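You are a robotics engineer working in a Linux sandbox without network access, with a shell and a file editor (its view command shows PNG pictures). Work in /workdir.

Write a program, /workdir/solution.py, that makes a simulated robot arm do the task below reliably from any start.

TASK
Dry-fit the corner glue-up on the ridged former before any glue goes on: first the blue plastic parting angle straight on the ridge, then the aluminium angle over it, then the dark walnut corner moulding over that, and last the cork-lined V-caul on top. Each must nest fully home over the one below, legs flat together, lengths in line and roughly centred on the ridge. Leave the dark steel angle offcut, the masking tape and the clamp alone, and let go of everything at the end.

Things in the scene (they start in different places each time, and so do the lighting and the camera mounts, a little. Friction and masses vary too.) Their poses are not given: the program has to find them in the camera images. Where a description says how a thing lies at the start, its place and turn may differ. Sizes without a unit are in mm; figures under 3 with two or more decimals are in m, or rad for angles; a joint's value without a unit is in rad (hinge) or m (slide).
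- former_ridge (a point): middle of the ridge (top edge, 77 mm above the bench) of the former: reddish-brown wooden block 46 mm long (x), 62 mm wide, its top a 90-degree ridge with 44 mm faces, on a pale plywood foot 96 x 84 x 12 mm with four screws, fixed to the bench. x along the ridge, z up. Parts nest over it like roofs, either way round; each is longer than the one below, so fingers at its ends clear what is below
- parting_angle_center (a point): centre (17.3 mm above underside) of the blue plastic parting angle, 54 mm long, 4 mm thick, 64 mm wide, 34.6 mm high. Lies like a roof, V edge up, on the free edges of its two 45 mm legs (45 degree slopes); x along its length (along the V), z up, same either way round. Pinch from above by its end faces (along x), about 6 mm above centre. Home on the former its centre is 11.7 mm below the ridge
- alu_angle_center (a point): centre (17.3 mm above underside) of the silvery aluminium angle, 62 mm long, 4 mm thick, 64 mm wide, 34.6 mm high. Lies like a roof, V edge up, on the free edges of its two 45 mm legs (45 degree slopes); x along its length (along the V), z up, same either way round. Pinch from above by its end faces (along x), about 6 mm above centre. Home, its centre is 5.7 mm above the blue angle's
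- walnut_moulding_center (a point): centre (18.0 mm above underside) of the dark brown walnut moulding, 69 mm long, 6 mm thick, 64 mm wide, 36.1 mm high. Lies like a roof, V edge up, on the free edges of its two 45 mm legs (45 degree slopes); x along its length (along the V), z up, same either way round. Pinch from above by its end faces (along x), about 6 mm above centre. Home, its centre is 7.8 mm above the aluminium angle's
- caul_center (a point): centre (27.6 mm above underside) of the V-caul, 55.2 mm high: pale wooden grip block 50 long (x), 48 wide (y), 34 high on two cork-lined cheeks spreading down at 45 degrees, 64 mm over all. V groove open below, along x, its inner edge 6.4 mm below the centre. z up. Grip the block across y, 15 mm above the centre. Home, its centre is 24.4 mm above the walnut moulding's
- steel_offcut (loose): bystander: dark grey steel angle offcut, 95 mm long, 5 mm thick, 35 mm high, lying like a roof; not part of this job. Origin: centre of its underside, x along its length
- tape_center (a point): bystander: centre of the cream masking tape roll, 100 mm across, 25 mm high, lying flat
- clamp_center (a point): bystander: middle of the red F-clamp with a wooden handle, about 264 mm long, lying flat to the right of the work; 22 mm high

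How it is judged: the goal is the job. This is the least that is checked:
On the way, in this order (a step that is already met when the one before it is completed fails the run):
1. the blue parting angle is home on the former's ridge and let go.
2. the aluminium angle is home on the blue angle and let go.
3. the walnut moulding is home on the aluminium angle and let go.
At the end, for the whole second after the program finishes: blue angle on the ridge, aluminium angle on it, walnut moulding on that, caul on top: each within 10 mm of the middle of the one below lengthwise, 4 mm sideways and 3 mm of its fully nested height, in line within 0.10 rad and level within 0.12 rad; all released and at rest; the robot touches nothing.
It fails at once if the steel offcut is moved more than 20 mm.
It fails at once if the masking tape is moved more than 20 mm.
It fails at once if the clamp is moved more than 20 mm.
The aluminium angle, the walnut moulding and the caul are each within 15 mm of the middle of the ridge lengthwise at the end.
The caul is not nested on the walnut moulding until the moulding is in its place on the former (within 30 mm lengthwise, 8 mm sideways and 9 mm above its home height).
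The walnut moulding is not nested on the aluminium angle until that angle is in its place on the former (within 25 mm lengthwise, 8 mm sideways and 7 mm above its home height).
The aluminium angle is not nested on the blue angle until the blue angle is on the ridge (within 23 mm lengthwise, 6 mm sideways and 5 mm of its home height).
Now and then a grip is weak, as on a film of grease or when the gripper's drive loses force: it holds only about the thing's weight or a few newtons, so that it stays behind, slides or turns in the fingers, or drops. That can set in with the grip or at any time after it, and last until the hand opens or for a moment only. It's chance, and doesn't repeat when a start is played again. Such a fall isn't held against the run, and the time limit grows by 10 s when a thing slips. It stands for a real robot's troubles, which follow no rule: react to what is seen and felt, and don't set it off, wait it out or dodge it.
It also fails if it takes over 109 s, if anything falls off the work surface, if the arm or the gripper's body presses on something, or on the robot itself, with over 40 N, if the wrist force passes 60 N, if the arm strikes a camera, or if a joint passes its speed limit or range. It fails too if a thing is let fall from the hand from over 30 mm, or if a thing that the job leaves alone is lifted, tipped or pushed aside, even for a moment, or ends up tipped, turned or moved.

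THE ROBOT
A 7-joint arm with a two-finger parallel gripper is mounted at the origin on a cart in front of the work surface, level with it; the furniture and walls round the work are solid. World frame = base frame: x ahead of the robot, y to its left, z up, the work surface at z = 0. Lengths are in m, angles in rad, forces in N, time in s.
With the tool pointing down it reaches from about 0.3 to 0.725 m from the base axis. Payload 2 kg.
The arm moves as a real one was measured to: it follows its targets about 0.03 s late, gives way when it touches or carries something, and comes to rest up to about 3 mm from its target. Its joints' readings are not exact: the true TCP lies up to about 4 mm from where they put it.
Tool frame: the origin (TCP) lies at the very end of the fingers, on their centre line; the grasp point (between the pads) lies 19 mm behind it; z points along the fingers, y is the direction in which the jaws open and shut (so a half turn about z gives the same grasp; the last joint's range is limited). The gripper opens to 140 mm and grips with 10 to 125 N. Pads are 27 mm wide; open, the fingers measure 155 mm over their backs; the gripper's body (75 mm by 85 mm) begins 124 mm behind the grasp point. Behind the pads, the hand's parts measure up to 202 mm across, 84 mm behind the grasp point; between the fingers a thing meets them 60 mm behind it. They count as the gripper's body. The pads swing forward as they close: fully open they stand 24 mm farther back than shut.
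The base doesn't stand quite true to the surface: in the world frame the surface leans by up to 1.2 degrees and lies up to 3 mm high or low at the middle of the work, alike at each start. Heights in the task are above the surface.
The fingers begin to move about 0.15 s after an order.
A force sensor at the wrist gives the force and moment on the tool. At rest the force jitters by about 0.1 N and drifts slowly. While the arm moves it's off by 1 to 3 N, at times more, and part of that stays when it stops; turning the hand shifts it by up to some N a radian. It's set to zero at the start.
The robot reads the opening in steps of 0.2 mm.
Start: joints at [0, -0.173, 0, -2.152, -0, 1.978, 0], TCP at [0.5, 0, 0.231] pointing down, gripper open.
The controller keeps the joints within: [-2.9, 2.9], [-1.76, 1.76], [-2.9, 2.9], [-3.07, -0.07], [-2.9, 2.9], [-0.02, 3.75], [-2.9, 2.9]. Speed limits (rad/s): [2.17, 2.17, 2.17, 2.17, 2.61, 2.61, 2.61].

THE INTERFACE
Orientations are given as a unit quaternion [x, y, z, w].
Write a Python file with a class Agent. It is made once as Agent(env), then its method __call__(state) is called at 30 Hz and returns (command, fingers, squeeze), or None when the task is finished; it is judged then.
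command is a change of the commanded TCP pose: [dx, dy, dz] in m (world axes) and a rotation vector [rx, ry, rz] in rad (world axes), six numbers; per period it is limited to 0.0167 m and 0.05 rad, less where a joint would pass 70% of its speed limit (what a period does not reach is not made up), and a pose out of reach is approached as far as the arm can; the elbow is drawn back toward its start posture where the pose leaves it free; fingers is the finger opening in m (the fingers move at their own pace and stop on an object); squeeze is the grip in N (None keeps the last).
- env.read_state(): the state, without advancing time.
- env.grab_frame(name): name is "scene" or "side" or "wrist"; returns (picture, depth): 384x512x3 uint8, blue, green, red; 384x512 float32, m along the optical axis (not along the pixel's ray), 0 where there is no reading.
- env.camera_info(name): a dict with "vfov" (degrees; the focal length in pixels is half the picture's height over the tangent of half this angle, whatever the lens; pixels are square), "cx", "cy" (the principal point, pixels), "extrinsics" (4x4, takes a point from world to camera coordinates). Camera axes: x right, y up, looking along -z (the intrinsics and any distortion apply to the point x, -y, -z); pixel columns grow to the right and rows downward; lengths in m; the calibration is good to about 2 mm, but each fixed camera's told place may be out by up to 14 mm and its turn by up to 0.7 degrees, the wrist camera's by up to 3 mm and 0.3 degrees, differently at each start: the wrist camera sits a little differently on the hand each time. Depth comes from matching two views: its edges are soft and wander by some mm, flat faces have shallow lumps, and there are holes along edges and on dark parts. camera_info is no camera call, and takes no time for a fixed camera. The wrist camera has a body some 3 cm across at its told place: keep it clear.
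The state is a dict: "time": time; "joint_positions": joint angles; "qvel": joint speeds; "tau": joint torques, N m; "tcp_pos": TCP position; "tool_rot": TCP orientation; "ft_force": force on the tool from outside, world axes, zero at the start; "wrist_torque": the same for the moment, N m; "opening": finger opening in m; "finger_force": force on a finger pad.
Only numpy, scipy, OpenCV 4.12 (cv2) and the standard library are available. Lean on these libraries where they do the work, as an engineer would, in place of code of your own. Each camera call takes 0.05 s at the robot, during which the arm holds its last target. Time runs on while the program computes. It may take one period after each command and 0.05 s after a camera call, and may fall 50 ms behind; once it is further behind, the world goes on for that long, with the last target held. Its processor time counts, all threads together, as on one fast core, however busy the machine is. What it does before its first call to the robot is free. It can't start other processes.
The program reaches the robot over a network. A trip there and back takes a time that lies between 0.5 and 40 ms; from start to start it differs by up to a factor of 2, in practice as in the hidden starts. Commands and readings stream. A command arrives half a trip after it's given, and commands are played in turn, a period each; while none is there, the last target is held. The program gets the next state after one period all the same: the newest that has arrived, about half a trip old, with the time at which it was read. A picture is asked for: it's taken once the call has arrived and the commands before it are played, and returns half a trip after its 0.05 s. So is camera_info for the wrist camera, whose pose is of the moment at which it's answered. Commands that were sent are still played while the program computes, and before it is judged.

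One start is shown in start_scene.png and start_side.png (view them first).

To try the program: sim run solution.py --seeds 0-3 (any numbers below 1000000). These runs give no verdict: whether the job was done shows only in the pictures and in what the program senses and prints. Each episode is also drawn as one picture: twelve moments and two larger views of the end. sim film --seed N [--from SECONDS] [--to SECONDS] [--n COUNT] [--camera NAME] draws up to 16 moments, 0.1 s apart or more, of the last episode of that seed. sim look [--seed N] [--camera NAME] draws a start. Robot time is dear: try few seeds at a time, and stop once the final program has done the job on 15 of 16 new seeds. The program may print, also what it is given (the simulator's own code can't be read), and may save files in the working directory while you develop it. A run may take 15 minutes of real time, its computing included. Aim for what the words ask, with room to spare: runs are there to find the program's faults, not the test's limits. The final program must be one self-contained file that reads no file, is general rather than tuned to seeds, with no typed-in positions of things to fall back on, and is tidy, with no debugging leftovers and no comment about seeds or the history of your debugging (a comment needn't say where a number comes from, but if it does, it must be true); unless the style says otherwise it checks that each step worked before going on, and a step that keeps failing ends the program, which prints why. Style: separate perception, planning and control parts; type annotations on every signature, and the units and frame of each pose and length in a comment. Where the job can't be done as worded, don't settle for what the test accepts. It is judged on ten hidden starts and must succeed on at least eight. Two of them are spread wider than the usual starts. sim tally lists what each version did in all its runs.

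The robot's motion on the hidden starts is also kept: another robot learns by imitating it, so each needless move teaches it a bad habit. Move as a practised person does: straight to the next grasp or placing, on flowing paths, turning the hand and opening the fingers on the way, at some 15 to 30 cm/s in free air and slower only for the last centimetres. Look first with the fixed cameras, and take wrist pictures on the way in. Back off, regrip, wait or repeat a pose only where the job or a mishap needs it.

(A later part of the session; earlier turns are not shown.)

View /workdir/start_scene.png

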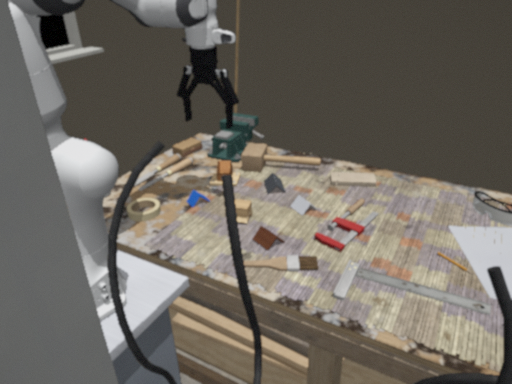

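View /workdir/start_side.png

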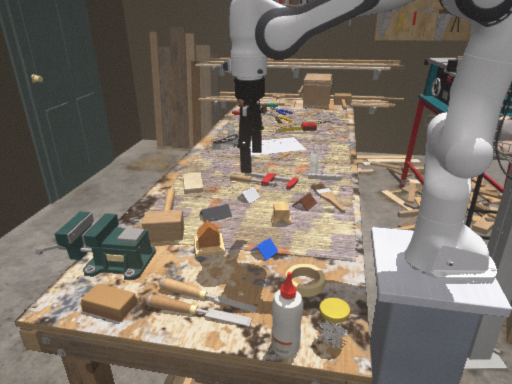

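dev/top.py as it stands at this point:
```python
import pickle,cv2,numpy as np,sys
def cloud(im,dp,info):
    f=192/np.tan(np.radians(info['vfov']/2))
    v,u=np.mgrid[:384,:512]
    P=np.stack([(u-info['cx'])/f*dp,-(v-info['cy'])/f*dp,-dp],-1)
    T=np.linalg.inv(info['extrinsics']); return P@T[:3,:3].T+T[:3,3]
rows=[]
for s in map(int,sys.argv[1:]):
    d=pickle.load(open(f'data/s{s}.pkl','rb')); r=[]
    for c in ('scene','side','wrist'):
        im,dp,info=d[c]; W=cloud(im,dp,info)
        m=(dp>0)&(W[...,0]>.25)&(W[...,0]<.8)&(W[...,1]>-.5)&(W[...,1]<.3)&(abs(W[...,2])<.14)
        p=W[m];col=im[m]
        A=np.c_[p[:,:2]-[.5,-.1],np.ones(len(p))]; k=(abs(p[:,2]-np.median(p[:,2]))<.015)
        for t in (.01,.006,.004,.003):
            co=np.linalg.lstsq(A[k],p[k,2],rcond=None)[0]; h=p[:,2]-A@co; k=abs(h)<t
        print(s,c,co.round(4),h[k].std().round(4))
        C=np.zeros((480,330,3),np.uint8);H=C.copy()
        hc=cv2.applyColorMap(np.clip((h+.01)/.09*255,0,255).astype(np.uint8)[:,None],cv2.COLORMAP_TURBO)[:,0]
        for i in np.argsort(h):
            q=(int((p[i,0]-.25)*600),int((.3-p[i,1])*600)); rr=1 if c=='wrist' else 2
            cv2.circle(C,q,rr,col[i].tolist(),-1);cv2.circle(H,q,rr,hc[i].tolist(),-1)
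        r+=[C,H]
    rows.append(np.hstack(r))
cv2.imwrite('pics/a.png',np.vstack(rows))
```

```bash
cd /workdir; cat > dev/p1_model.py <<'E'
"""Dry-fit a corner glue-up: nest three angles and a V-caul on a ridged former.

Lengths are in m, angles in rad, forces in N and times in s.  A pose is a 4x4 matrix that takes
points from a body's own frame to the world (robot base) frame, unless its comment says otherwise.
A part's own frame has its origin in the middle of its V groove (the former's: of its ridge),
x along the V and z up.
"""
from __future__ import annotations

from collections import deque
from dataclasses import dataclass, field
from typing import Any, Generator, Optional, Sequence

import cv2
import numpy as np
from scipy import ndimage
from scipy.optimize import linear_sum_assignment
from scipy.spatial.transform import Rotation

Array = np.ndarray
cv2.setNumThreads(1)


# ======================================================================================
# Geometry and the things in the job
# ======================================================================================

def make_pose(rotation: Array, position: Sequence[float]) -> Array:
    """Pose from a 3x3 rotation and a position (m)."""
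    pose = np.eye(4)
    pose[:3, :3], pose[:3, 3] = rotation, position
    return pose


def shift(x: float = 0.0, y: float = 0.0, z: float = 0.0) -> Array:
    """Pure translation (m)."""
    return make_pose(np.eye(3), (x, y, z))


def turn(x: float = 0.0, y: float = 0.0, z: float = 0.0) -> Array:
    """Pure rotation by a rotation vector (rad)."""
    return make_pose(cv2.Rodrigues(np.array([x, y, z], float))[0], (0.0, 0.0, 0.0))


def rotation_vector(rotation: Array) -> Array:
    """Rotation vector (rad) of a 3x3 rotation."""
    return Rotation.from_matrix(rotation).as_rotvec()


def apply(pose: Array, points: Array) -> Array:
    """Points (..., 3) (m) taken through a pose."""
    return points @ pose[:3, :3].T + pose[:3, 3]


def heading(pose: Array) -> float:
    """Direction (rad, about world z) of a pose's x axis."""
    return float(np.arctan2(pose[1, 0], pose[0, 0]))


def wrap(angle: float, period: float = 2 * np.pi) -> float:
    """The angle (rad) brought to within half a period of zero."""
    return (angle + period / 2) % period - period / 2


class Prism:
    """A convex outline of (y, z) corners, counter-clockwise, drawn out along x (m, own frame)."""

    def __init__(self, outline: Sequence[Sequence[float]], length: float) -> None:
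        self.outline, self.half = np.array(outline, float), length / 2
        self.sides = np.roll(self.outline, -1, 0) - self.outline
        outward = np.c_[np.zeros(len(self.sides)), self.sides[:, 1], -self.sides[:, 0]]
        outward /= np.linalg.norm(outward, axis=1, keepdims=True)
        self.normals = np.vstack([outward, [1, 0, 0], [-1, 0, 0]])
        self.offsets = np.r_[(outward[:, 1:] * self.outline).sum(1), self.half, self.half]

    def mirrored(self) -> Prism:
        """The same prism on the other side of the V."""
        return Prism(self.outline[::-1] * [-1, 1], 2 * self.half)

    def outside(self, points: Array) -> Array:
        """How far (m) each point lies beyond the farthest face; negative inside."""
        return (points @ self.normals.T - self.offsets).max(-1)

    def hit(self, origins: Array, rays: Array) -> Array:
        """The multiple of each ray at which it enters the prism; inf for a miss."""
        slope = rays @ self.normals.T
        slope = np.where(np.abs(slope) < 1e-9, 1e-9, slope)
        along = (self.offsets - origins @ self.normals.T) / slope
        enter = np.where(slope < 0, along, -np.inf).max(-1)
        leave = np.where(slope > 0, along, np.inf).min(-1)
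        return np.where(enter < leave, enter, np.inf)

    def face_samples(self) -> Array:
        """Rows of (point, normal) on the faces, kept away from the edges, where depth is soft."""
        inset, step, rows = 0.004, 0.004, []
        for corner, side, normal in zip(self.outline, self.sides, self.normals):
            span = np.linalg.norm(side)
            rows += [[x, *(corner + side * s / span), *normal]
                     for s in np.arange(inset, span - inset + 1e-6, step)
                     for x in np.linspace(inset - self.half, self.half - inset, int(2 * self.half / step) - 1)]
        low, high = self.outline.min(0), self.outline.max(0)
        for y in np.arange(low[0], high[0], step):
            for z in np.arange(low[1], high[1], step):
                if self.outside(np.array([0.0, y, z])) <= 1e-6 - inset:
                    rows += [[end * self.half, y, z, end, 0, 0] for end in (1, -1)]
        return np.array(rows).reshape(-1, 6)

    def edge_samples(self) -> Array:
        """Rows of (point, normal of one face, normal of the other) along the edges."""
        step, rows = 0.003, []
        for i, (corner, side) in enumerate(zip(self.outline, self.sides)):
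            before = self.normals[(i - 1) % len(self.sides)]
            rows += [[x, *corner, *before, *self.normals[i]]
                     for x in np.arange(step - self.half, self.half - step / 2, step)]
            span = np.linalg.norm(side)
            rows += [[end * self.half, *(corner + side * s / span), end, 0, 0, *self.normals[i]]
                     for s in np.arange(step, span - step / 2, step) for end in (1, -1)]
        return np.array(rows)


class Shape:
    """A rigid union of prisms, with sample points on its exposed faces and edges (m, own frame)."""

    def __init__(self, prisms: Sequence[Prism]) -> None:
        self.prisms = list(prisms)
        self.faces = np.vstack([self._exposed(p, p.face_samples(), 0.003) for p in prisms])
        self.edges = np.vstack([self._exposed(p, p.edge_samples(), 1e-4) for p in prisms])
        self.corners = np.array([[end * p.half, *c] for p in prisms for c in p.outline for end in (1, -1)])
        self.bottom, self.top = self.corners[:, 2].min(), self.corners[:, 2].max()
        self.length = 2 * self.corners[:, 0].max()

    def _exposed(self, owner: Prism, samples: Array, margin: float) -> Array:
        for prism in self.prisms:
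            if prism is not owner:
                samples = samples[prism.outside(samples[:, :3]) > margin]
        return samples

    def hit(self, origins: Array, rays: Array) -> Array:
        """The multiple of each ray (own frame) at which it first meets the shape; inf for a miss."""
        return np.min([prism.hit(origins, rays) for prism in self.prisms], axis=0)


def box(length: float, width: float, low: float, high: float) -> Prism:
    """A box centred in x and y that reaches from z = low to z = high (m)."""
    return Prism([(-width / 2, low), (width / 2, low), (width / 2, high), (-width / 2, high)], length)


def v_legs(length: float, thickness: float, inner_leg: float) -> list[Prism]:
    """Two mitred legs at 45 degrees; inner_leg is their width along the inside of the V (m)."""
    run, rise = inner_leg / np.sqrt(2), thickness / np.sqrt(2)
    leg = Prism([(0, 0), (run, -run), (run + rise, rise - run), (0, 2 * rise)], length)
    return [leg, leg.mirrored()]


@dataclass(frozen=True, eq=False)
class Kind:
    """What is known of a thing before it is seen."""
    name: str
    shape: Shape
    tint: tuple[float, float]       # log(red / green) and log(blue / green) of its colour
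    shade: float                    # log of its brightness relative to the bench's
    grip_width: float = 0.0         # m, between the faces that the pads touch
    grip_turn: float = 0.0          # rad, of the tool's x axis from the V
    tip_height: float = 0.0         # m, own z of the TCP when it is gripped


def angle(length: float, thickness: float) -> Shape:
    """An angle section with 45 mm legs (m)."""
    return Shape(v_legs(length, thickness, 0.045 - thickness))


FORMER = Kind("former", Shape([
    Prism([(-0.0311, -0.065), (0.0311, -0.065), (0.0311, -0.0311), (0, 0), (-0.0311, -0.0311)], 0.046),
    box(0.096, 0.084, -0.077, -0.065)]), (0.42, -0.50), -0.4)
BLUE = Kind("blue parting angle", angle(0.054, 0.004), (-0.7, 0.7), -0.3, 0.054, np.pi / 2, -0.021)
ALU = Kind("aluminium angle", angle(0.062, 0.004), (0.0, 0.03), 0.15, 0.062, np.pi / 2, -0.021)
WALNUT = Kind("walnut moulding", angle(0.069, 0.006), (0.42, -0.30), -0.85, 0.069, np.pi / 2, -0.021)
CAUL = Kind("V-caul", Shape([box(0.050, 0.048, 0.0, 0.034), *v_legs(0.050, 0.015, 0.030)]),
            (0.2, -0.35), 0.1, 0.048, 0.0, 0.004)
STEEL = Kind("steel offcut", angle(0.095, 0.005), (-0.04, 0.08), -0.7)
STACK_ORDER = (BLUE, ALU, WALNUT, CAUL)
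KINDS = (FORMER, STEEL, *STACK_ORDER)

E
cat > dev/p2_perc.py <<'E'

# ======================================================================================
# Perception
# ======================================================================================

CELL = 0.003                            # m, side of a height map's cell
MAP_CORNER = np.array([0.12, -0.75])    # m, world x and y of cell (0, 0)
MAP_SIZE = (240, 500)                   # cells along world x and y
REACH = (0.28, 0.74)                    # m from the base axis, within which things are sought
STAMP_RADIUS = 24                       # cells
STAMP_YAWS = np.arange(0.0, np.pi, np.pi / 24)


class View:
    """One colour and depth picture, with the camera that took it."""

    def __init__(self, colour: Array, depth: Array, info: dict[str, Any]) -> None:
        self.colour, self.depth = colour, depth
        self.focal = depth.shape[0] / 2 / np.tan(np.radians(info["vfov"]) / 2)      # pixels
        self.centre = np.array([info["cx"], info["cy"]])                             # pixels
        self.pose = np.linalg.inv(info["extrinsics"]) @ turn(x=np.pi)               # x right, y down, z ahead

    def project(self, points: Array) -> tuple[Array, Array]:
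        """Pixels (column, row) and depths (m) of world points."""
        local = (points - self.pose[:3, 3]) @ self.pose[:3, :3]
        return local[:, :2] / local[:, 2:] * self.focal + self.centre, local[:, 2]

    def contains(self, pixels: Array, border: int) -> Array:
        """Which pixels lie at least `border` pixels inside the picture."""
        return ((pixels >= border) & (pixels < np.array(self.depth.shape[::-1]) - 1 - border)).all(1)

    def cloud(self, stride: int) -> tuple[Array, Array]:
        """World points (m) and colours of the pixels that do not straddle a step in depth."""
        kernel = np.ones((3, 3), np.uint8)
        spread = cv2.morphologyEx(cv2.medianBlur(self.depth, 3), cv2.MORPH_GRADIENT, kernel)
        sound = (self.depth > 0) & (spread < 9 * self.depth / self.focal)
        rows, columns = (stride * index for index in np.nonzero(sound[::stride, ::stride]))
        rays = np.c_[(np.c_[columns, rows] - self.centre) / self.focal, np.ones(len(rows))]
        return apply(self.pose, rays * self.depth[rows, columns, None]), self.colour[rows, columns]


@dataclass
class Bench:
    """The work surface: z = plane . (x, y, 1) in the world (m)."""
    plane: Array

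    @staticmethod
    def fit(points: Array) -> Bench:
        """The dominant plane among the world points (m) within the arm's reach."""
        reach = np.hypot(points[:, 0], points[:, 1])
        points = points[(np.abs(points[:, 2]) < 0.04) & (points[:, 0] > REACH[0]) & (reach < REACH[1])][::5]
        design = np.c_[points[:, :2], np.ones(len(points))]
        plane = np.array([0.0, 0.0, np.median(points[:, 2])])
        for band in (0.015, 0.008, 0.005, 0.004):
            near = np.abs(points[:, 2] - design @ plane) < band
            plane = np.linalg.lstsq(design[near], points[near, 2], rcond=None)[0]
        return Bench(plane)

    def height(self, points: Array) -> Array:
        """Height (m) of world points above the surface."""
        return points[..., 2] - points[..., :2] @ self.plane[:2] - self.plane[2]

    def frame(self, xy: Array, yaw: float) -> Array:
        """Pose on the surface at world xy (m), z along its normal, turned by yaw (rad)."""
        return shift(*xy, xy @ self.plane[:2] + self.plane[2]) @ turn(self.plane[1], -self.plane[0]) @ turn(z=yaw)


@dataclass
class HeightMap:
    """The bench from above; cell (i, j) lies at world xy = MAP_CORNER + CELL * (i, j)."""
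    weight: Array       # trust in each cell, 0 where it was not seen
    layers: Array       # per cell: height (m), the two tints and the shade, as in Kind

    @staticmethod
    def of(points: Array, colours: Array, bench: Bench, ceiling: Array | float, blur: float) -> HeightMap:
        """Map of the world points (m) lower than `ceiling` (m), spread over `blur` cells."""
        heights = bench.height(points)
        cells = np.rint((points[:, :2] - MAP_CORNER) / CELL).astype(int)
        keep = (heights > -0.015) & (heights < ceiling) & (cells >= 0).all(1) & (cells < MAP_SIZE).all(1)
        index = cells[keep, 0] * MAP_SIZE[1] + cells[keep, 1]
        blue, green, red = np.log(colours[keep].astype(np.float32) + 8).T
        shade = (blue + green + red) / 3
        values = (None, heights[keep], red - green, blue - green, shade - np.median(shade[::7]))
        count, *sums = (cv2.GaussianBlur(np.bincount(index, value, np.prod(MAP_SIZE)).reshape(MAP_SIZE)
                                         .astype(np.float32), (0, 0), blur) for value in values)
        return HeightMap(np.clip(3 * count - 0.2, 0, 1), np.dstack(sums) / np.maximum(count, 1e-3)[..., None])

    def aligned_to(self, other: HeightMap) -> HeightMap:
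        """This map shifted to agree with the other, which takes out its camera's placing error."""
        span = 8
        inner = np.s_[span:-span, span:-span]
        mine, theirs = (np.clip(m.layers[..., 0], 0, 0.08) for m in (self, other))
        trust, theirs = other.weight[inner], theirs[inner]

        def slide(image: Array, kernel: Array) -> Array:
            return cv2.matchTemplate(image, kernel, cv2.TM_CCORR)

        agreement = slide(self.weight * mine, trust * theirs) / np.sqrt(
            slide(self.weight * mine ** 2, trust) * slide(self.weight, trust * theirs ** 2) + 1e-9)
        offset = span - np.array(np.unravel_index(agreement.argmax(), agreement.shape))
        return HeightMap(np.roll(self.weight, offset, (0, 1)), np.roll(self.layers, offset, (0, 1)))

    def merged(self, other: HeightMap, trust: float) -> HeightMap:
        """Weighted mean of the two maps, the other counting `trust` times as much."""
        share = trust * other.weight / np.maximum(self.weight + trust * other.weight, 1e-6)
        return HeightMap(np.maximum(self.weight, other.weight),
                         self.layers + share[..., None] * (other.layers - self.layers))

    def peaks(self) -> Array:
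        """World xy (m) of the raised spots within reach."""
        smooth = (cv2.GaussianBlur(self.weight * self.layers[..., 0], (0, 0), 4)
                  / (cv2.GaussianBlur(self.weight, (0, 0), 4) + 0.1))
        crest = (smooth > 0.008) & (smooth == cv2.dilate(smooth, np.ones((17, 17), np.uint8)))
        spots = MAP_CORNER + CELL * np.argwhere(crest)
        reach = np.linalg.norm(spots, axis=1)
        return spots[(reach > REACH[0]) & (reach < REACH[1]) & (spots[:, 0] > 0.25)]


@dataclass
class Match:
    """A thing's rough pose from a height map; the cost is near 0 for a sure match."""
    pose: Array
    cost: float


class Stamps:
    """A thing's heights from above, at every yaw, for matching against a height map."""

    def __init__(self, kind: Kind) -> None:
        self.kind = kind
        self.rest = shift(z=-kind.shape.bottom)     # its pose in the frame of the surface under it
        size = 2 * STAMP_RADIUS + 1
        grid = CELL * (np.indices((size, size)).reshape(2, -1).T - STAMP_RADIUS)
        heights, masks = [], []
        for yaw in STAMP_YAWS:
            to_own = np.linalg.inv(turn(z=yaw) @ self.rest)
            drop = kind.shape.hit(apply(to_own, np.c_[grid, np.ones(len(grid))]), -to_own[:3, 2])
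            height = np.where(np.isfinite(drop), 1 - drop, 0).reshape(size, size).astype(np.float32)
            masks.append(cv2.dilate((height > 0).astype(np.uint8), cv2.getStructuringElement(cv2.MORPH_ELLIPSE, (9, 9))))
            heights.append(cv2.GaussianBlur(height, (0, 0), 0.7))
        self.heights = np.array(heights).reshape(len(heights), -1)
        self.masks = np.array(masks, np.float32).reshape(len(masks), -1)

    def match(self, scene: HeightMap, bench: Bench, near: Array, span: int) -> Match:
        """The best placing within `span` cells of world xy `near` (m)."""
        reach, size = STAMP_RADIUS + span, 2 * STAMP_RADIUS + 1
        centre = np.clip(np.rint((near - MAP_CORNER) / CELL).astype(int), reach, np.array(MAP_SIZE) - reach - 1)
        area = np.s_[centre[0] - reach:centre[0] + reach + 1, centre[1] - reach:centre[1] + reach + 1]
        weight, layers = scene.weight[area], scene.layers[area]
        ones, first, second = (np.lib.stride_tricks.sliding_window_view(weight * layers[..., 0] ** power, (size, size))
                               .reshape(-1, size * size) for power in range(3))
        energy = ones @ (self.heights ** 2).T
        prior = 0.03 * (self.heights ** 2).sum(1)       # an unseen placing must not count as a good one
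        misfit = (second @ self.masks.T - 2 * first @ self.heights.T + energy + prior) / (energy + prior)
        place, yaw = np.unravel_index(misfit.argmin(), misfit.shape)
        i, j = divmod(place, 2 * span + 1)
        crown = self.heights[yaw].reshape(size, size) > 0.45 * self.heights[yaw].max()
        trust = weight[i:i + size, j:j + size][crown] + 1e-6
        look = np.average(layers[i:i + size, j:j + size, 1:][crown], 0, trust)
        oddness = np.linalg.norm((look - [*self.kind.tint, self.kind.shade]) / [0.35, 0.35, 1.2])
        xy = MAP_CORNER + CELL * (centre - span + [i, j])
        self.dbg=(float(misfit[place,yaw]),look)
        return Match(bench.frame(xy, STAMP_YAWS[yaw]) @ self.rest, float(3 * misfit[place, yaw] + 0.3 * oddness))


@dataclass
class Fit:
    """A pose refined on one picture, and how well the picture bears it out."""
    pose: Array
    seen: float         # share of the faces turned to the camera that nothing hides
    faces: float        # share of those that lie at the expected depth
    edges: float        # share of the visible outline that lies on an edge in the picture

    @property
    def sound(self) -> bool:
        """Whether the pose can be relied on."""
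        return self.seen > 0.15 and self.faces > 0.75 and self.edges > 0.5


class Fitter:
    """Refines poses on one picture: faces are drawn to the depth, outlines to the colour edges."""

    def __init__(self, view: View) -> None:
        self.view = view
        self.tones = cv2.GaussianBlur(np.sqrt(view.colour.astype(np.float32)), (0, 0), 0.6)
        self.nearest = cv2.erode(np.where(view.depth > 0, view.depth, np.float32(9)), np.ones((7, 7), np.uint8))

    def _in_sight(self, shape: Shape, eye: Array, points: Array) -> Array:
        return shape.hit(eye, points - eye) > 0.997

    def _face_terms(self, faces: Array, pose: Array, slack: float) -> tuple[Array, Array, Array]:
        """World points, normals and the measured surface's distance (m) along them."""
        points, normals = apply(pose, faces[:, :3]), faces[:, 3:] @ pose[:3, :3].T
        pixels, depths = self.view.project(points)
        inside = self.view.contains(pixels, 2)
        points, normals, depths = points[inside], normals[inside], depths[inside]
        columns, rows = np.rint(pixels[inside]).astype(int).T
        measured = self.view.depth[rows, columns]
        gaps = ((points - self.view.pose[:3, 3]) * normals).sum(1) * (measured / depths - 1)
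        free = (measured > 0) & (self.nearest[rows, columns] > depths - slack)
        return points[free], normals[free], gaps[free]

    def _edge_terms(self, edges: Array, pose: Array, slack: float, span: float) -> tuple[Array, Array, Array]:
        """World points, directions across the outline and the colour edge's distance (m) along them."""
        points = apply(pose, edges[:, :3])
        pixels, depths = self.view.project(points)
        free = self.view.contains(pixels, 8)
        columns, rows = np.rint(pixels[free]).astype(int).T
        free[free] = self.nearest[rows, columns] > depths[free] - slack
        points, pixels, depths = points[free], pixels[free], depths[free]
        if not len(points):
            return points, points, depths
        across = np.cross(np.cross(edges[free, 3:6], edges[free, 6:9]) @ pose[:3, :3].T, points - self.view.pose[:3, 3])
        across /= np.linalg.norm(across, axis=1, keepdims=True)
        normal = (across @ self.view.pose[:3, :3])[:, :2]
        metres = depths / self.view.focal * np.linalg.norm(normal, axis=1)
        normal /= np.linalg.norm(normal, axis=1, keepdims=True)
        steps = np.arange(-span - 0.5, span + 0.6, 0.5)
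        probes = pixels[:, None] + steps[:, None] * normal[:, None]
        profile = sum(cv2.remap(self.tones, (probes + side * normal[:, None, ::-1] * [1, -1]).astype(np.float32),
                                None, cv2.INTER_LINEAR) for side in (-1.3, 0.0, 1.3)) / 3
        steps = steps[1:-1]
        contrast = np.linalg.norm(profile[:, 2:] - profile[:, :-2], axis=2)
        best = (contrast * np.exp(-0.5 * (steps / span) ** 2)).argmax(1)
        peak = contrast ** 4 * (np.abs(steps - steps[best, None]) < 1.1)
        offsets = (peak * steps).sum(1) / (peak.sum(1) + 1e-12)
        return points, across, np.where(contrast.max(1) > 0.25, offsets, 5 * span) * metres

    def refine(self, shape: Shape, guess: Array, tilt_sigma: float) -> Fit:
        """Fit a shape from a guessed pose; tilt_sigma (rad) is how far it may lean from the guess."""
        pose = guess.copy()
        stiffness = np.diag(1 / np.array([0.01, 0.01, 0.01, tilt_sigma, tilt_sigma, 0.2]) ** 2)
        for scale, span in ((0.004, 5.0), (0.002, 4.0), (0.0012, 2.5), (0.001, 2.0)):
            eye = apply(np.linalg.inv(pose), self.view.pose[:3, 3])
            to_eye = eye - shape.faces[:, :3]
            faces = shape.faces[(to_eye * shape.faces[:, 3:]).sum(1) > 0.3 * np.linalg.norm(to_eye, axis=1)]
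            faces = faces[self._in_sight(shape, eye, faces[:, :3])]
            to_eye = eye - shape.edges[:, :3]
            edges = shape.edges[(to_eye * shape.edges[:, 3:6]).sum(1) * (to_eye * shape.edges[:, 6:9]).sum(1) < 0]
            edges = edges[self._in_sight(shape, eye, edges[:, :3])]
            for _ in range(2):
                slack = 0.010 + 2 * scale
                face, edge = self._face_terms(faces, pose, slack), self._edge_terms(edges, pose, slack + 0.01, span)
                points, directions, gaps = (np.concatenate(pair) for pair in zip(face, edge))
                trust = np.r_[np.full(len(face[2]), 1 / 0.003 ** 2), np.full(len(edge[2]), 1 / 0.0015 ** 2)]
                jacobian = np.c_[directions, np.cross(points - pose[:3, 3], directions)]
                drift = np.r_[pose[:3, 3] - guess[:3, 3], cv2.Rodrigues(pose[:3, :3] @ guess[:3, :3].T)[0][:, 0]]
                step = np.zeros(6)
                for _ in range(3):
                    weighted = jacobian.T * (trust / (1 + ((gaps - jacobian @ step) / (1.5 * scale)) ** 2) ** 2)
                    step = np.linalg.solve(weighted @ jacobian + stiffness, weighted @ gaps - stiffness @ drift)
                pose = make_pose(turn(*step[3:])[:3, :3] @ pose[:3, :3], pose[:3, 3] + step[:3])
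        return Fit(pose, len(face[2]) / max(len(faces), 1),
                   (np.abs(face[2]) < 0.0025).sum() / max(len(face[2]), 1),
                   (np.abs(edge[2]) < 0.0012).sum() / max(len(edge[2]), 1))


def survey(stamps: dict[Kind, Stamps], wrist: View, fixed: Sequence[View]) -> tuple[Bench, HeightMap, dict[Kind, Match]]:
    """Merge the views into one map and share its raised spots out among the things."""
    points, colours = wrist.cloud(2)
    bench = Bench.fit(points)
    scene = HeightMap.of(points, colours, bench, 0.11, 0.5)
    for view, trust in zip(fixed, (0.1, 0.5)):
        points, colours = view.cloud(1)
        other = HeightMap.of(points, colours, Bench.fit(points), 0.11, 0.8)
        scene = scene.merged(other.aligned_to(scene), trust)
    table = [[stamps[kind].match(scene, bench, spot, 5) for spot in scene.peaks()] for kind in KINDS]
    rows, columns = linear_sum_assignment([[match.cost for match in row] for row in table])
    return bench, scene, {KINDS[row]: table[row][column] for row, column in zip(rows, columns)}
E
cat > dev/t1.py <<'E'
import os; os.environ['OPENBLAS_NUM_THREADS']='1'
import sys,pickle,time
exec(open('dev/p1_model.py').read()+open('dev/p2_perc.py').read())
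def draw(im,view,shape,pose,col,k=1):
    eye=apply(np.linalg.inv(pose),view.pose[:3,3]); e=shape.edges[shape.hit(eye,shape.edges[:,:3]-eye)>.997]
    for p in view.project(apply(pose,e[:,:3]))[0]: cv2.circle(im,tuple(np.rint((p+.5)*k-.5).astype(int).tolist()),1 if k>1 else 0,col,-1)
stamps={k:Stamps(k) for k in KINDS}
ims=[];maps=[]
for s in range(14):
    d=pickle.load(open(f'data/s{s}.pkl','rb')); V={c:View(*d[c]) for c in('wrist','side','scene')}
    t=time.process_time(); bench,scene,M=survey(stamps,V['wrist'],[V['side'],V['scene']]); print(s,'t',round(time.process_time()-t,3),len(scene.peaks()))
    F=Fitter(V['wrist']); im=cv2.resize(V['wrist'].colour,None,fx=2,fy=2,interpolation=cv2.INTER_CUBIC)
    sd=cv2.resize(V['side'].colour,None,fx=3,fy=3,interpolation=cv2.INTER_CUBIC)
    for k,m in M.items():
        t=time.process_time(); f=F.refine(k.shape,m.pose,.01); t=time.process_time()-t
        stamps[k].match(scene,bench,m.pose[:2,3],1); dbg=stamps[k].dbg
        print(f'  {k.name[:8]:9s}',m.pose[:2,3].round(3),f'{np.degrees(heading(m.pose)):4.0f} c={m.cost:.2f} mis={dbg[0]:.2f}',dbg[1].round(2),'|',f'seen {f.seen:.2f} f {f.faces:.2f} e {f.edges:.2f}',((f.pose-m.pose)[:3,3]*1e3).round(1),round(np.degrees(wrap(heading(f.pose)-heading(m.pose)))),f'{t*1e3:.0f}ms')
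        draw(im,V['wrist'],k.shape,f.pose,(0,255,0) if f.sound else (0,0,255),2); draw(sd,V['side'],k.shape,m.pose,(0,255,0),3)
    ims.append(im); maps.append(sd[450:880,450:1050])
cv2.imwrite('pics/a.png',np.vstack([np.hstack([ims[0],ims[2]]),np.hstack([ims[5],ims[9]])]))
cv2.imwrite('pics/b.png',np.vstack([np.hstack(maps[i*3:i*3+3]) for i in range(4)]))
E
python3 dev/t1.py
```

View /workdir/pics/a.png

```text
0 t 0.18 14
  former    [0.636 0.049]   60 c=0.32 mis=0.06 [ 0.32 -0.36 -0.36] | seen 0.87 f 0.98 e 0.81 [-0.5 -1.1  2. ] -2 8ms
  steel of  [ 0.603 -0.164]   83 c=0.46 mis=0.13 [-0.01  0.03 -0.47] | seen 0.25 f 0.99 e 1.00 [-0.9 -1.   0. ] -2 5ms
  blue par  [ 0.435 -0.332]   90 c=1.00 mis=0.24 [-0.54  0.42 -0.41] | seen 0.00 f 0.00 e 0.00 [0. 0. 0.] 0 2ms
  aluminiu  [ 0.552 -0.038]  128 c=0.20 mis=0.05 [-0.01  0.    0.3 ] | seen 0.99 f 1.00 e 1.00 [-1.8  1.5  1. ] 4 5ms
  walnut m  [ 0.549 -0.414]   15 c=0.36 mis=0.08 [ 0.32 -0.29 -0.6 ] | seen 0.00 f 0.00 e 0.00 [0. 0. 0.] 0 2ms
  V-caul    [0.48  0.066]   22 c=0.28 mis=0.07 [ 0.19 -0.26  0.11] | seen 0.85 f 0.99 e 0.47 [-3.2 -0.1 -0.5] -7 5ms
1 t 0.17 14
  former    [0.465 0.046]  120 c=0.33 mis=0.06 [ 0.33 -0.35 -0.64] | seen 0.90 f 0.99 e 0.98 [-1.4 -2.9  2.2] -4 8ms
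  steel of  [0.615 0.042]   60 c=0.28 mis=0.06 [-0.01  0.01 -0.47] | seen 0.93 f 0.98 e 0.84 [-2.1  0.   1. ] 4 6ms
  blue par  [ 0.489 -0.339]   -0 c=0.65 mis=0.15 [-0.69  0.47 -0.42] | seen 0.00 f 0.00 e 0.00 [0. 0. 0.] 0 2ms
  aluminiu  [ 0.588 -0.423]  135 c=0.63 mis=0.19 [ 0.01 -0.05  0.19] | seen 0.00 f 0.00 e 0.00 [0. 0. 0.] 0 2ms
  walnut m  [ 0.471 -0.141]  172 c=0.23 mis=0.06 [ 0.35 -0.29 -0.84] | seen 1.00 f 0.99 e 0.99 [-0.9  0.4  0.1] 3 5ms
  V-caul    [ 0.672 -0.183]  105 c=0.72 mis=0.22 [ 0.16 -0.33 -0.09] | seen 0.14 f 1.00 e 0.97 [-4.8 -4.  -0.7] -8 5ms
2 t 0.182 17
  former    [ 0.54  -0.143]   60 c=0.30 mis=0.07 [ 0.33 -0.43 -0.3 ] | seen 0.71 f 0.89 e 0.64 [ 2.3 -0.6  0.7] 2 7ms
  steel of  [ 0.645 -0.324]   45 c=0.76 mis=0.22 [-0.02  0.03 -0.37] | seen 0.25 f 0.96 e 1.00 [-2.5  1.9 -1.9] 8 4ms
  blue par  [0.474 0.057]   45 c=0.41 mis=0.08 [-0.56  0.58 -0.53] | seen 0.99 f 1.00 e 1.00 [-0.8  0.7  0.1] -3 5ms
  aluminiu  [ 0.51  -0.324]   75 c=0.80 mis=0.23 [ 0.01 -0.03 -0.26] | seen 0.18 f 1.00 e 1.00 [-1.7 -1.  -1.5] -14 4ms
  walnut m  [ 0.663 -0.141]   67 c=0.35 mis=0.09 [ 0.34 -0.29 -0.73] | seen 0.77 f 0.98 e 1.00 [-0.1 -1.9 -0.5] -1 5ms
  V-caul    [0.642 0.054]  120 c=0.19 mis=0.05 [ 0.18 -0.31  0.13] | seen 0.98 f 0.90 e 0.90 [-1.6  0.6 -0.3] -2 5ms
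3 t 0.175 15
  former    [ 0.684 -0.197]  105 c=0.40 mis=0.10 [ 0.32 -0.43 -0.48] | seen 0.20 f 0.93 e 0.71 [-6.2  0.9 -0.3] -8 6ms
  steel of  [0.456 0.048]   67 c=0.28 mis=0.05 [-0.02  0.02 -1.12] | seen 1.00 f 0.97 e 0.91 [-0.3 -1.5  0.9] 0 6ms
  blue par  [0.618 0.051]   52 c=0.49 mis=0.09 [-0.56  0.52 -0.55] | seen 0.99 f 0.99 e 0.89 [-1.9 -0.5 -0.2] 2 5ms
  aluminiu  [ 0.552 -0.156]    7 c=0.21 mis=0.06 [-0.01 -0.    0.19] | seen 0.67 f 0.99 e 0.94 [-2.9 -0.3 -0.1] -4 5ms
  walnut m  [ 0.432 -0.348]  150 c=0.33 mis=0.10 [ 0.39 -0.32 -0.73] | seen 0.00 f 0.00 e 0.00 [0. 0. 0.] 0 2ms
  V-caul    [ 0.579 -0.279]   30 c=0.42 mis=0.11 [ 0.12 -0.27  0.03] | seen 0.79 f 0.85 e 0.52 [-3.7 -1.  -1.5] -4 5ms
4 t 0.173 14
  former    [ 0.6   -0.353]   67 c=0.57 mis=0.13 [ 0.28 -0.36 -0.39] | seen 0.09 f 0.82 e 1.00 [-5.9 -5.8 -1. ] -5 6ms
  steel of  [ 0.492 -0.249]   98 c=0.27 mis=0.06 [-0.04 -0.   -0.59] | seen 0.99 f 1.00 e 0.95 [-0.5  1.6 -1.7] -1 6ms
  blue par  [0.471 0.045]   52 c=0.62 mis=0.08 [-0.34  0.48 -0.61] | seen 1.00 f 0.98 e 0.91 [-0.8 -1.6 -0.1] 1 5ms
  aluminiu  [ 0.588 -0.027]   52 c=0.23 mis=0.07 [0.03 0.01 0.14] | seen 0.98 f 0.97 e 0.98 [ 0.2 -2.4  0.7] 4 5ms
  walnut m  [ 0.603 -0.159]   60 c=0.61 mis=0.17 [ 0.34 -0.27 -0.62] | seen 0.27 f 1.00 e 1.00 [-0.5 -0.3 -0.9] 2 5ms
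  V-caul    [0.633 0.066]  135 c=0.35 mis=0.09 [ 0.12 -0.28  0.05] | seen 0.81 f 0.75 e 0.56 [-0.1 -2.2 -0.8] -4 6ms
5 t 0.203 16
  former    [0.453 0.046]   75 c=0.28 mis=0.05 [ 0.34 -0.43 -0.82] | seen 0.88 f 0.99 e 0.87 [-1.2 -1.4  1.6] 0 10ms
  steel of  [ 0.663 -0.126]   37 c=0.20 mis=0.05 [-0.01  0.02 -0.68] | seen 1.00 f 0.98 e 0.98 [-0.3 -0.3 -0.5] 1 7ms
  blue par  [ 0.417 -0.201]   52 c=0.41 mis=0.09 [-0.61  0.56 -0.51] | seen 0.98 f 1.00 e 0.95 [-0.9  1.4 -1.3] -4 6ms
  aluminiu  [ 0.555 -0.201]  172 c=0.34 mis=0.10 [-0.02 -0.02  0.22] | seen 0.80 f 1.00 e 0.95 [-1.9 -0.4 -0.6] 7 6ms
  walnut m  [0.618 0.048]  128 c=0.28 mis=0.07 [ 0.38 -0.33 -1.07] | seen 0.74 f 0.98 e 0.79 [-1.7 -0.5  0.1] 0 6ms
  V-caul    [ 0.618 -0.366]   -0 c=0.62 mis=0.17 [ 0.16 -0.28 -0.21] | seen 0.00 f 0.00 e 0.00 [0. 0. 0.] 0 3ms
6 t 0.199 15
  former    [ 0.687 -0.143]   82 c=0.47 mis=0.10 [ 0.28 -0.36 -0.35] | seen 0.68 f 0.99 e 0.84 [ 0.9 -1.2  0.3] -2 9ms
  steel of  [ 0.468 -0.168]   82 c=0.15 mis=0.04 [-0.01  0.07 -0.65] | seen 1.00 f 1.00 e 1.00 [-0.3  1.3 -0.4] -1 6ms
  blue par  [0.609 0.039]   67 c=0.38 mis=0.08 [-0.59  0.6  -0.56] | seen 0.91 f 0.88 e 0.80 [ 0.7 -2.7  0.9] 5 5ms
  aluminiu  [ 0.555 -0.375]    7 c=0.55 mis=0.17 [0.02 0.   0.19] | seen 0.00 f 0.00 e 0.00 [0. 0. 0.] 0 2ms
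  walnut m  [0.483 0.054]  120 c=0.21 mis=0.05 [ 0.36 -0.34 -0.88] | seen 1.00 f 0.98 e 0.86 [ 0.1  0.3 -0.2] 2 6ms
  V-caul    [ 0.606 -0.297]   37 c=0.57 mis=0.16 [ 0.15 -0.25 -0.06] | seen 0.50 f 0.97 e 0.97 [-2.5 -1.3 -1.1] 5 5ms
7 t 0.193 14
  former    [ 0.579 -0.281]   75 c=0.46 mis=0.10 [ 0.31 -0.37 -0.58] | seen 0.57 f 1.00 e 0.69 [-0.9 -2.7 -1.2] -4 7ms
  steel of  [0.639 0.054]  143 c=0.21 mis=0.06 [-0.02  0.05 -0.57] | seen 0.66 f 0.98 e 0.87 [-1.7  3.3 -0.4] 0 6ms
  blue par  [ 0.636 -0.108]   75 c=0.20 mis=0.05 [-0.68  0.68 -0.51] | seen 1.00 f 0.98 e 1.00 [-0.6  1.6 -0.2] 2 5ms
  aluminiu  [0.462 0.063]   67 c=0.39 mis=0.09 [-0.   -0.   -0.38] | seen 0.99 f 0.99 e 0.93 [ 0.6 -1.1  0.2] -1 6ms
  walnut m  [ 0.549 -0.156]   82 c=0.22 mis=0.06 [ 0.41 -0.34 -0.84] | seen 0.70 f 1.00 e 0.98 [ 2.   2.8 -0.4] 4 6ms
  V-caul    [ 0.435 -0.336]    0 c=0.59 mis=0.16 [ 0.13 -0.27 -0.1 ] | seen 0.00 f 0.00 e 0.00 [0. 0. 0.] 0 3ms
8 t 0.167 16
  former    [ 0.513 -0.134]  105 c=0.25 mis=0.05 [ 0.36 -0.41 -0.52] | seen 0.90 f 0.94 e 0.63 [-1.8 -0.8  0.2] 2 8ms
  steel of  [ 0.312 -0.069]  113 c=0.38 mis=0.09 [ 0.03 -0.04 -0.64] | seen 0.37 f 0.99 e 1.00 [-1.   2.   0.4] 3 5ms
  blue par  [0.48  0.048]   75 c=0.48 mis=0.07 [-0.5   0.53 -0.79] | seen 1.00 f 0.95 e 0.66 [-0.4 -1.8  0.6] 2 5ms
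  aluminiu  [0.615 0.051]   60 c=0.30 mis=0.08 [ 0.01 -0.04  0.25] | seen 0.98 f 0.93 e 0.77 [ 2.2  0.  -0.1] 4 5ms
  walnut m  [0.651 0.234]  172 c=0.94 mis=0.22 [ 0.21 -0.34  0.04] | seen 0.03 f 0.40 e 0.89 [ 6.   0.9 -7. ] 3 4ms
  V-caul    [ 0.645 -0.258]  150 c=0.57 mis=0.17 [ 0.18 -0.31 -0.09] | seen 0.04 f 0.75 e 0.88 [ 2.3 -3.4 -0.1] 2 4ms
9 t 0.16 15
  former    [ 0.627 -0.263]  105 c=0.35 mis=0.08 [ 0.31 -0.42 -0.46] | seen 0.18 f 0.89 e 1.00 [ 1.  -7.  -0.3] 1 7ms
  steel of  [0.618 0.057]  113 c=0.22 mis=0.05 [ 0.01  0.03 -0.55] | seen 0.70 f 0.97 e 0.96 [-2.2 -0.6  0.4] 3 6ms
  blue par  [ 0.531 -0.024]   60 c=0.52 mis=0.06 [-0.35  0.55 -0.44] | seen 1.00 f 1.00 e 1.00 [-0.5 -2.6  1.5] -3 5ms
  aluminiu  [ 0.48  -0.339]   45 c=0.85 mis=0.26 [ 0.03 -0.03  0.12] | seen 0.02 f 0.67 e 1.00 [ 2.7 -3.7 -4.5] -2 3ms
  walnut m  [0.474 0.066]  120 c=0.25 mis=0.05 [ 0.34 -0.25 -0.79] | seen 1.00 f 0.97 e 0.91 [-0.9 -0.5  0.3] 0 5ms
  V-caul    [ 0.462 -0.096]   -0 c=0.26 mis=0.06 [ 0.18 -0.28  0.05] | seen 0.94 f 0.98 e 0.95 [-2.4  0.5  0.4] -3 5ms
10 t 0.155 16
  former    [ 0.438 -0.251]   67 c=0.29 mis=0.06 [ 0.36 -0.39 -0.33] | seen 0.87 f 0.98 e 0.65 [-0.7 -1.5 -1.2] 1 7ms
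  steel of  [0.615 0.054]  128 c=0.29 mis=0.07 [-0.02 -0.02 -0.67] | seen 0.70 f 0.97 e 0.80 [-1.4 -1.2 -0.4] 5 6ms
  blue par  [ 0.606 -0.297]  150 c=0.55 mis=0.11 [-0.52  0.5  -0.43] | seen 0.62 f 0.99 e 1.00 [-3.5 -1.5 -2.2] 1 4ms
  aluminiu  [ 0.471 -0.096]  143 c=0.20 mis=0.05 [ 0.   -0.01  0.28] | seen 1.00 f 1.00 e 1.00 [-0.8  1.   0.7] 1 5ms
  walnut m  [ 0.681 -0.096]  143 c=0.19 mis=0.06 [ 0.4  -0.3  -0.85] | seen 1.00 f 0.99 e 0.98 [-2.6  1.2  0.8] 5 5ms
  V-caul    [0.468 0.036]  143 c=0.27 mis=0.07 [ 0.19 -0.31 -0.1 ] | seen 0.89 f 0.88 e 0.72 [ 0.2 -0.5  1.5] -3 5ms
11 t 0.156 15
  former    [0.459 0.07 ]   60 c=0.25 mis=0.05 [ 0.35 -0.41 -0.32] | seen 0.87 f 0.99 e 0.83 [ 0.6 -1.9  2.1] -2 7ms
  steel of  [0.63  0.051]   98 c=0.25 mis=0.07 [ 0.01  0.06 -0.57] | seen 0.78 f 0.99 e 0.83 [ 0.2 -1.   0.8] -3 6ms
  blue par  [ 0.495 -0.201]   37 c=0.42 mis=0.09 [-0.57  0.58 -0.38] | seen 0.94 f 1.00 e 0.97 [-0.7 -1.2 -1.1] 0 5ms
  aluminiu  [ 0.564 -0.402]  105 c=0.80 mis=0.24 [ 0.03 -0.03  0.08] | seen 0.00 f 0.00 e 0.00 [0. 0. 0.] 0 2ms
  walnut m  [ 0.576 -0.231]   37 c=0.27 mis=0.07 [ 0.35 -0.3  -0.82] | seen 0.97 f 0.99 e 1.00 [-1.3  0.9 -1.2] 4 4ms
  V-caul    [ 0.441 -0.318]   -0 c=0.60 mis=0.18 [ 0.19 -0.29  0.11] | seen 0.09 f 0.32 e 0.67 [ 0.9  1.8 -0.2] -8 4ms
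12 t 0.151 16
  former    [ 0.51  -0.206]   67 c=0.30 mis=0.06 [ 0.32 -0.38 -0.46] | seen 0.95 f 0.99 e 0.91 [-0.6 -0.7 -1.2] 0 7ms
  steel of  [0.462 0.039]   52 c=0.26 mis=0.06 [-0.03  0.05 -1.01] | seen 1.00 f 0.99 e 0.97 [ 0.3 -1.5  1.3] 4 6ms
  blue par  [0.621 0.063]   45 c=0.50 mis=0.10 [-0.54  0.55 -0.48] | seen 0.99 f 0.98 e 0.95 [ 0.1 -1.9 -0.1] 4 5ms
  aluminiu  [ 0.537 -0.087]  172 c=0.24 mis=0.07 [-0.02  0.01  0.29] | seen 1.00 f 1.00 e 1.00 [-4.9  1.3  0.3] 1 5ms
  walnut m  [ 0.633 -0.261]   37 c=0.68 mis=0.20 [ 0.32 -0.32 -0.78] | seen 0.12 f 1.00 e 1.00 [-2.1 -1.7 -2.3] 14 4ms
  V-caul    [ 0.372 -0.234]    7 c=0.25 mis=0.05 [ 0.14 -0.28  0.05] | seen 0.98 f 0.85 e 0.52 [ 0.2  1.4 -1.6] -2 5ms
13 t 0.159 15
  former    [0.622 0.034]   68 c=0.36 mis=0.07 [ 0.32 -0.38 -0.45] | seen 0.78 f 0.99 e 0.73 [ 1.  -1.2  1.5] 6 7ms
  steel of  [ 0.453 -0.291]   98 c=0.36 mis=0.10 [-0.01  0.06 -0.49] | seen 0.48 f 1.00 e 0.98 [-4.  -1.6 -2.3] -9 5ms
  blue par  [0.456 0.069]   37 c=0.54 mis=0.07 [-0.43  0.49 -0.76] | seen 0.99 f 0.99 e 0.98 [-2.3 -1.1  0.2] -1 5ms
  aluminiu  [ 0.528 -0.267]  105 c=0.31 mis=0.09 [-0.03 -0.01  0.25] | seen 0.99 f 0.97 e 0.89 [ 0.7 -0.7 -1.4] -7 5ms
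  walnut m  [ 0.543 -0.081]  172 c=0.24 mis=0.06 [ 0.34 -0.27 -0.75] | seen 1.00 f 1.00 e 0.94 [-3.  -0.4  0.7] -2 5ms
  V-caul    [ 0.423 -0.093]  150 c=0.20 mis=0.05 [ 0.16 -0.3   0.04] | seen 0.89 f 1.00 e 0.87 [-2.1  0.5  0.1] -2 5ms
```

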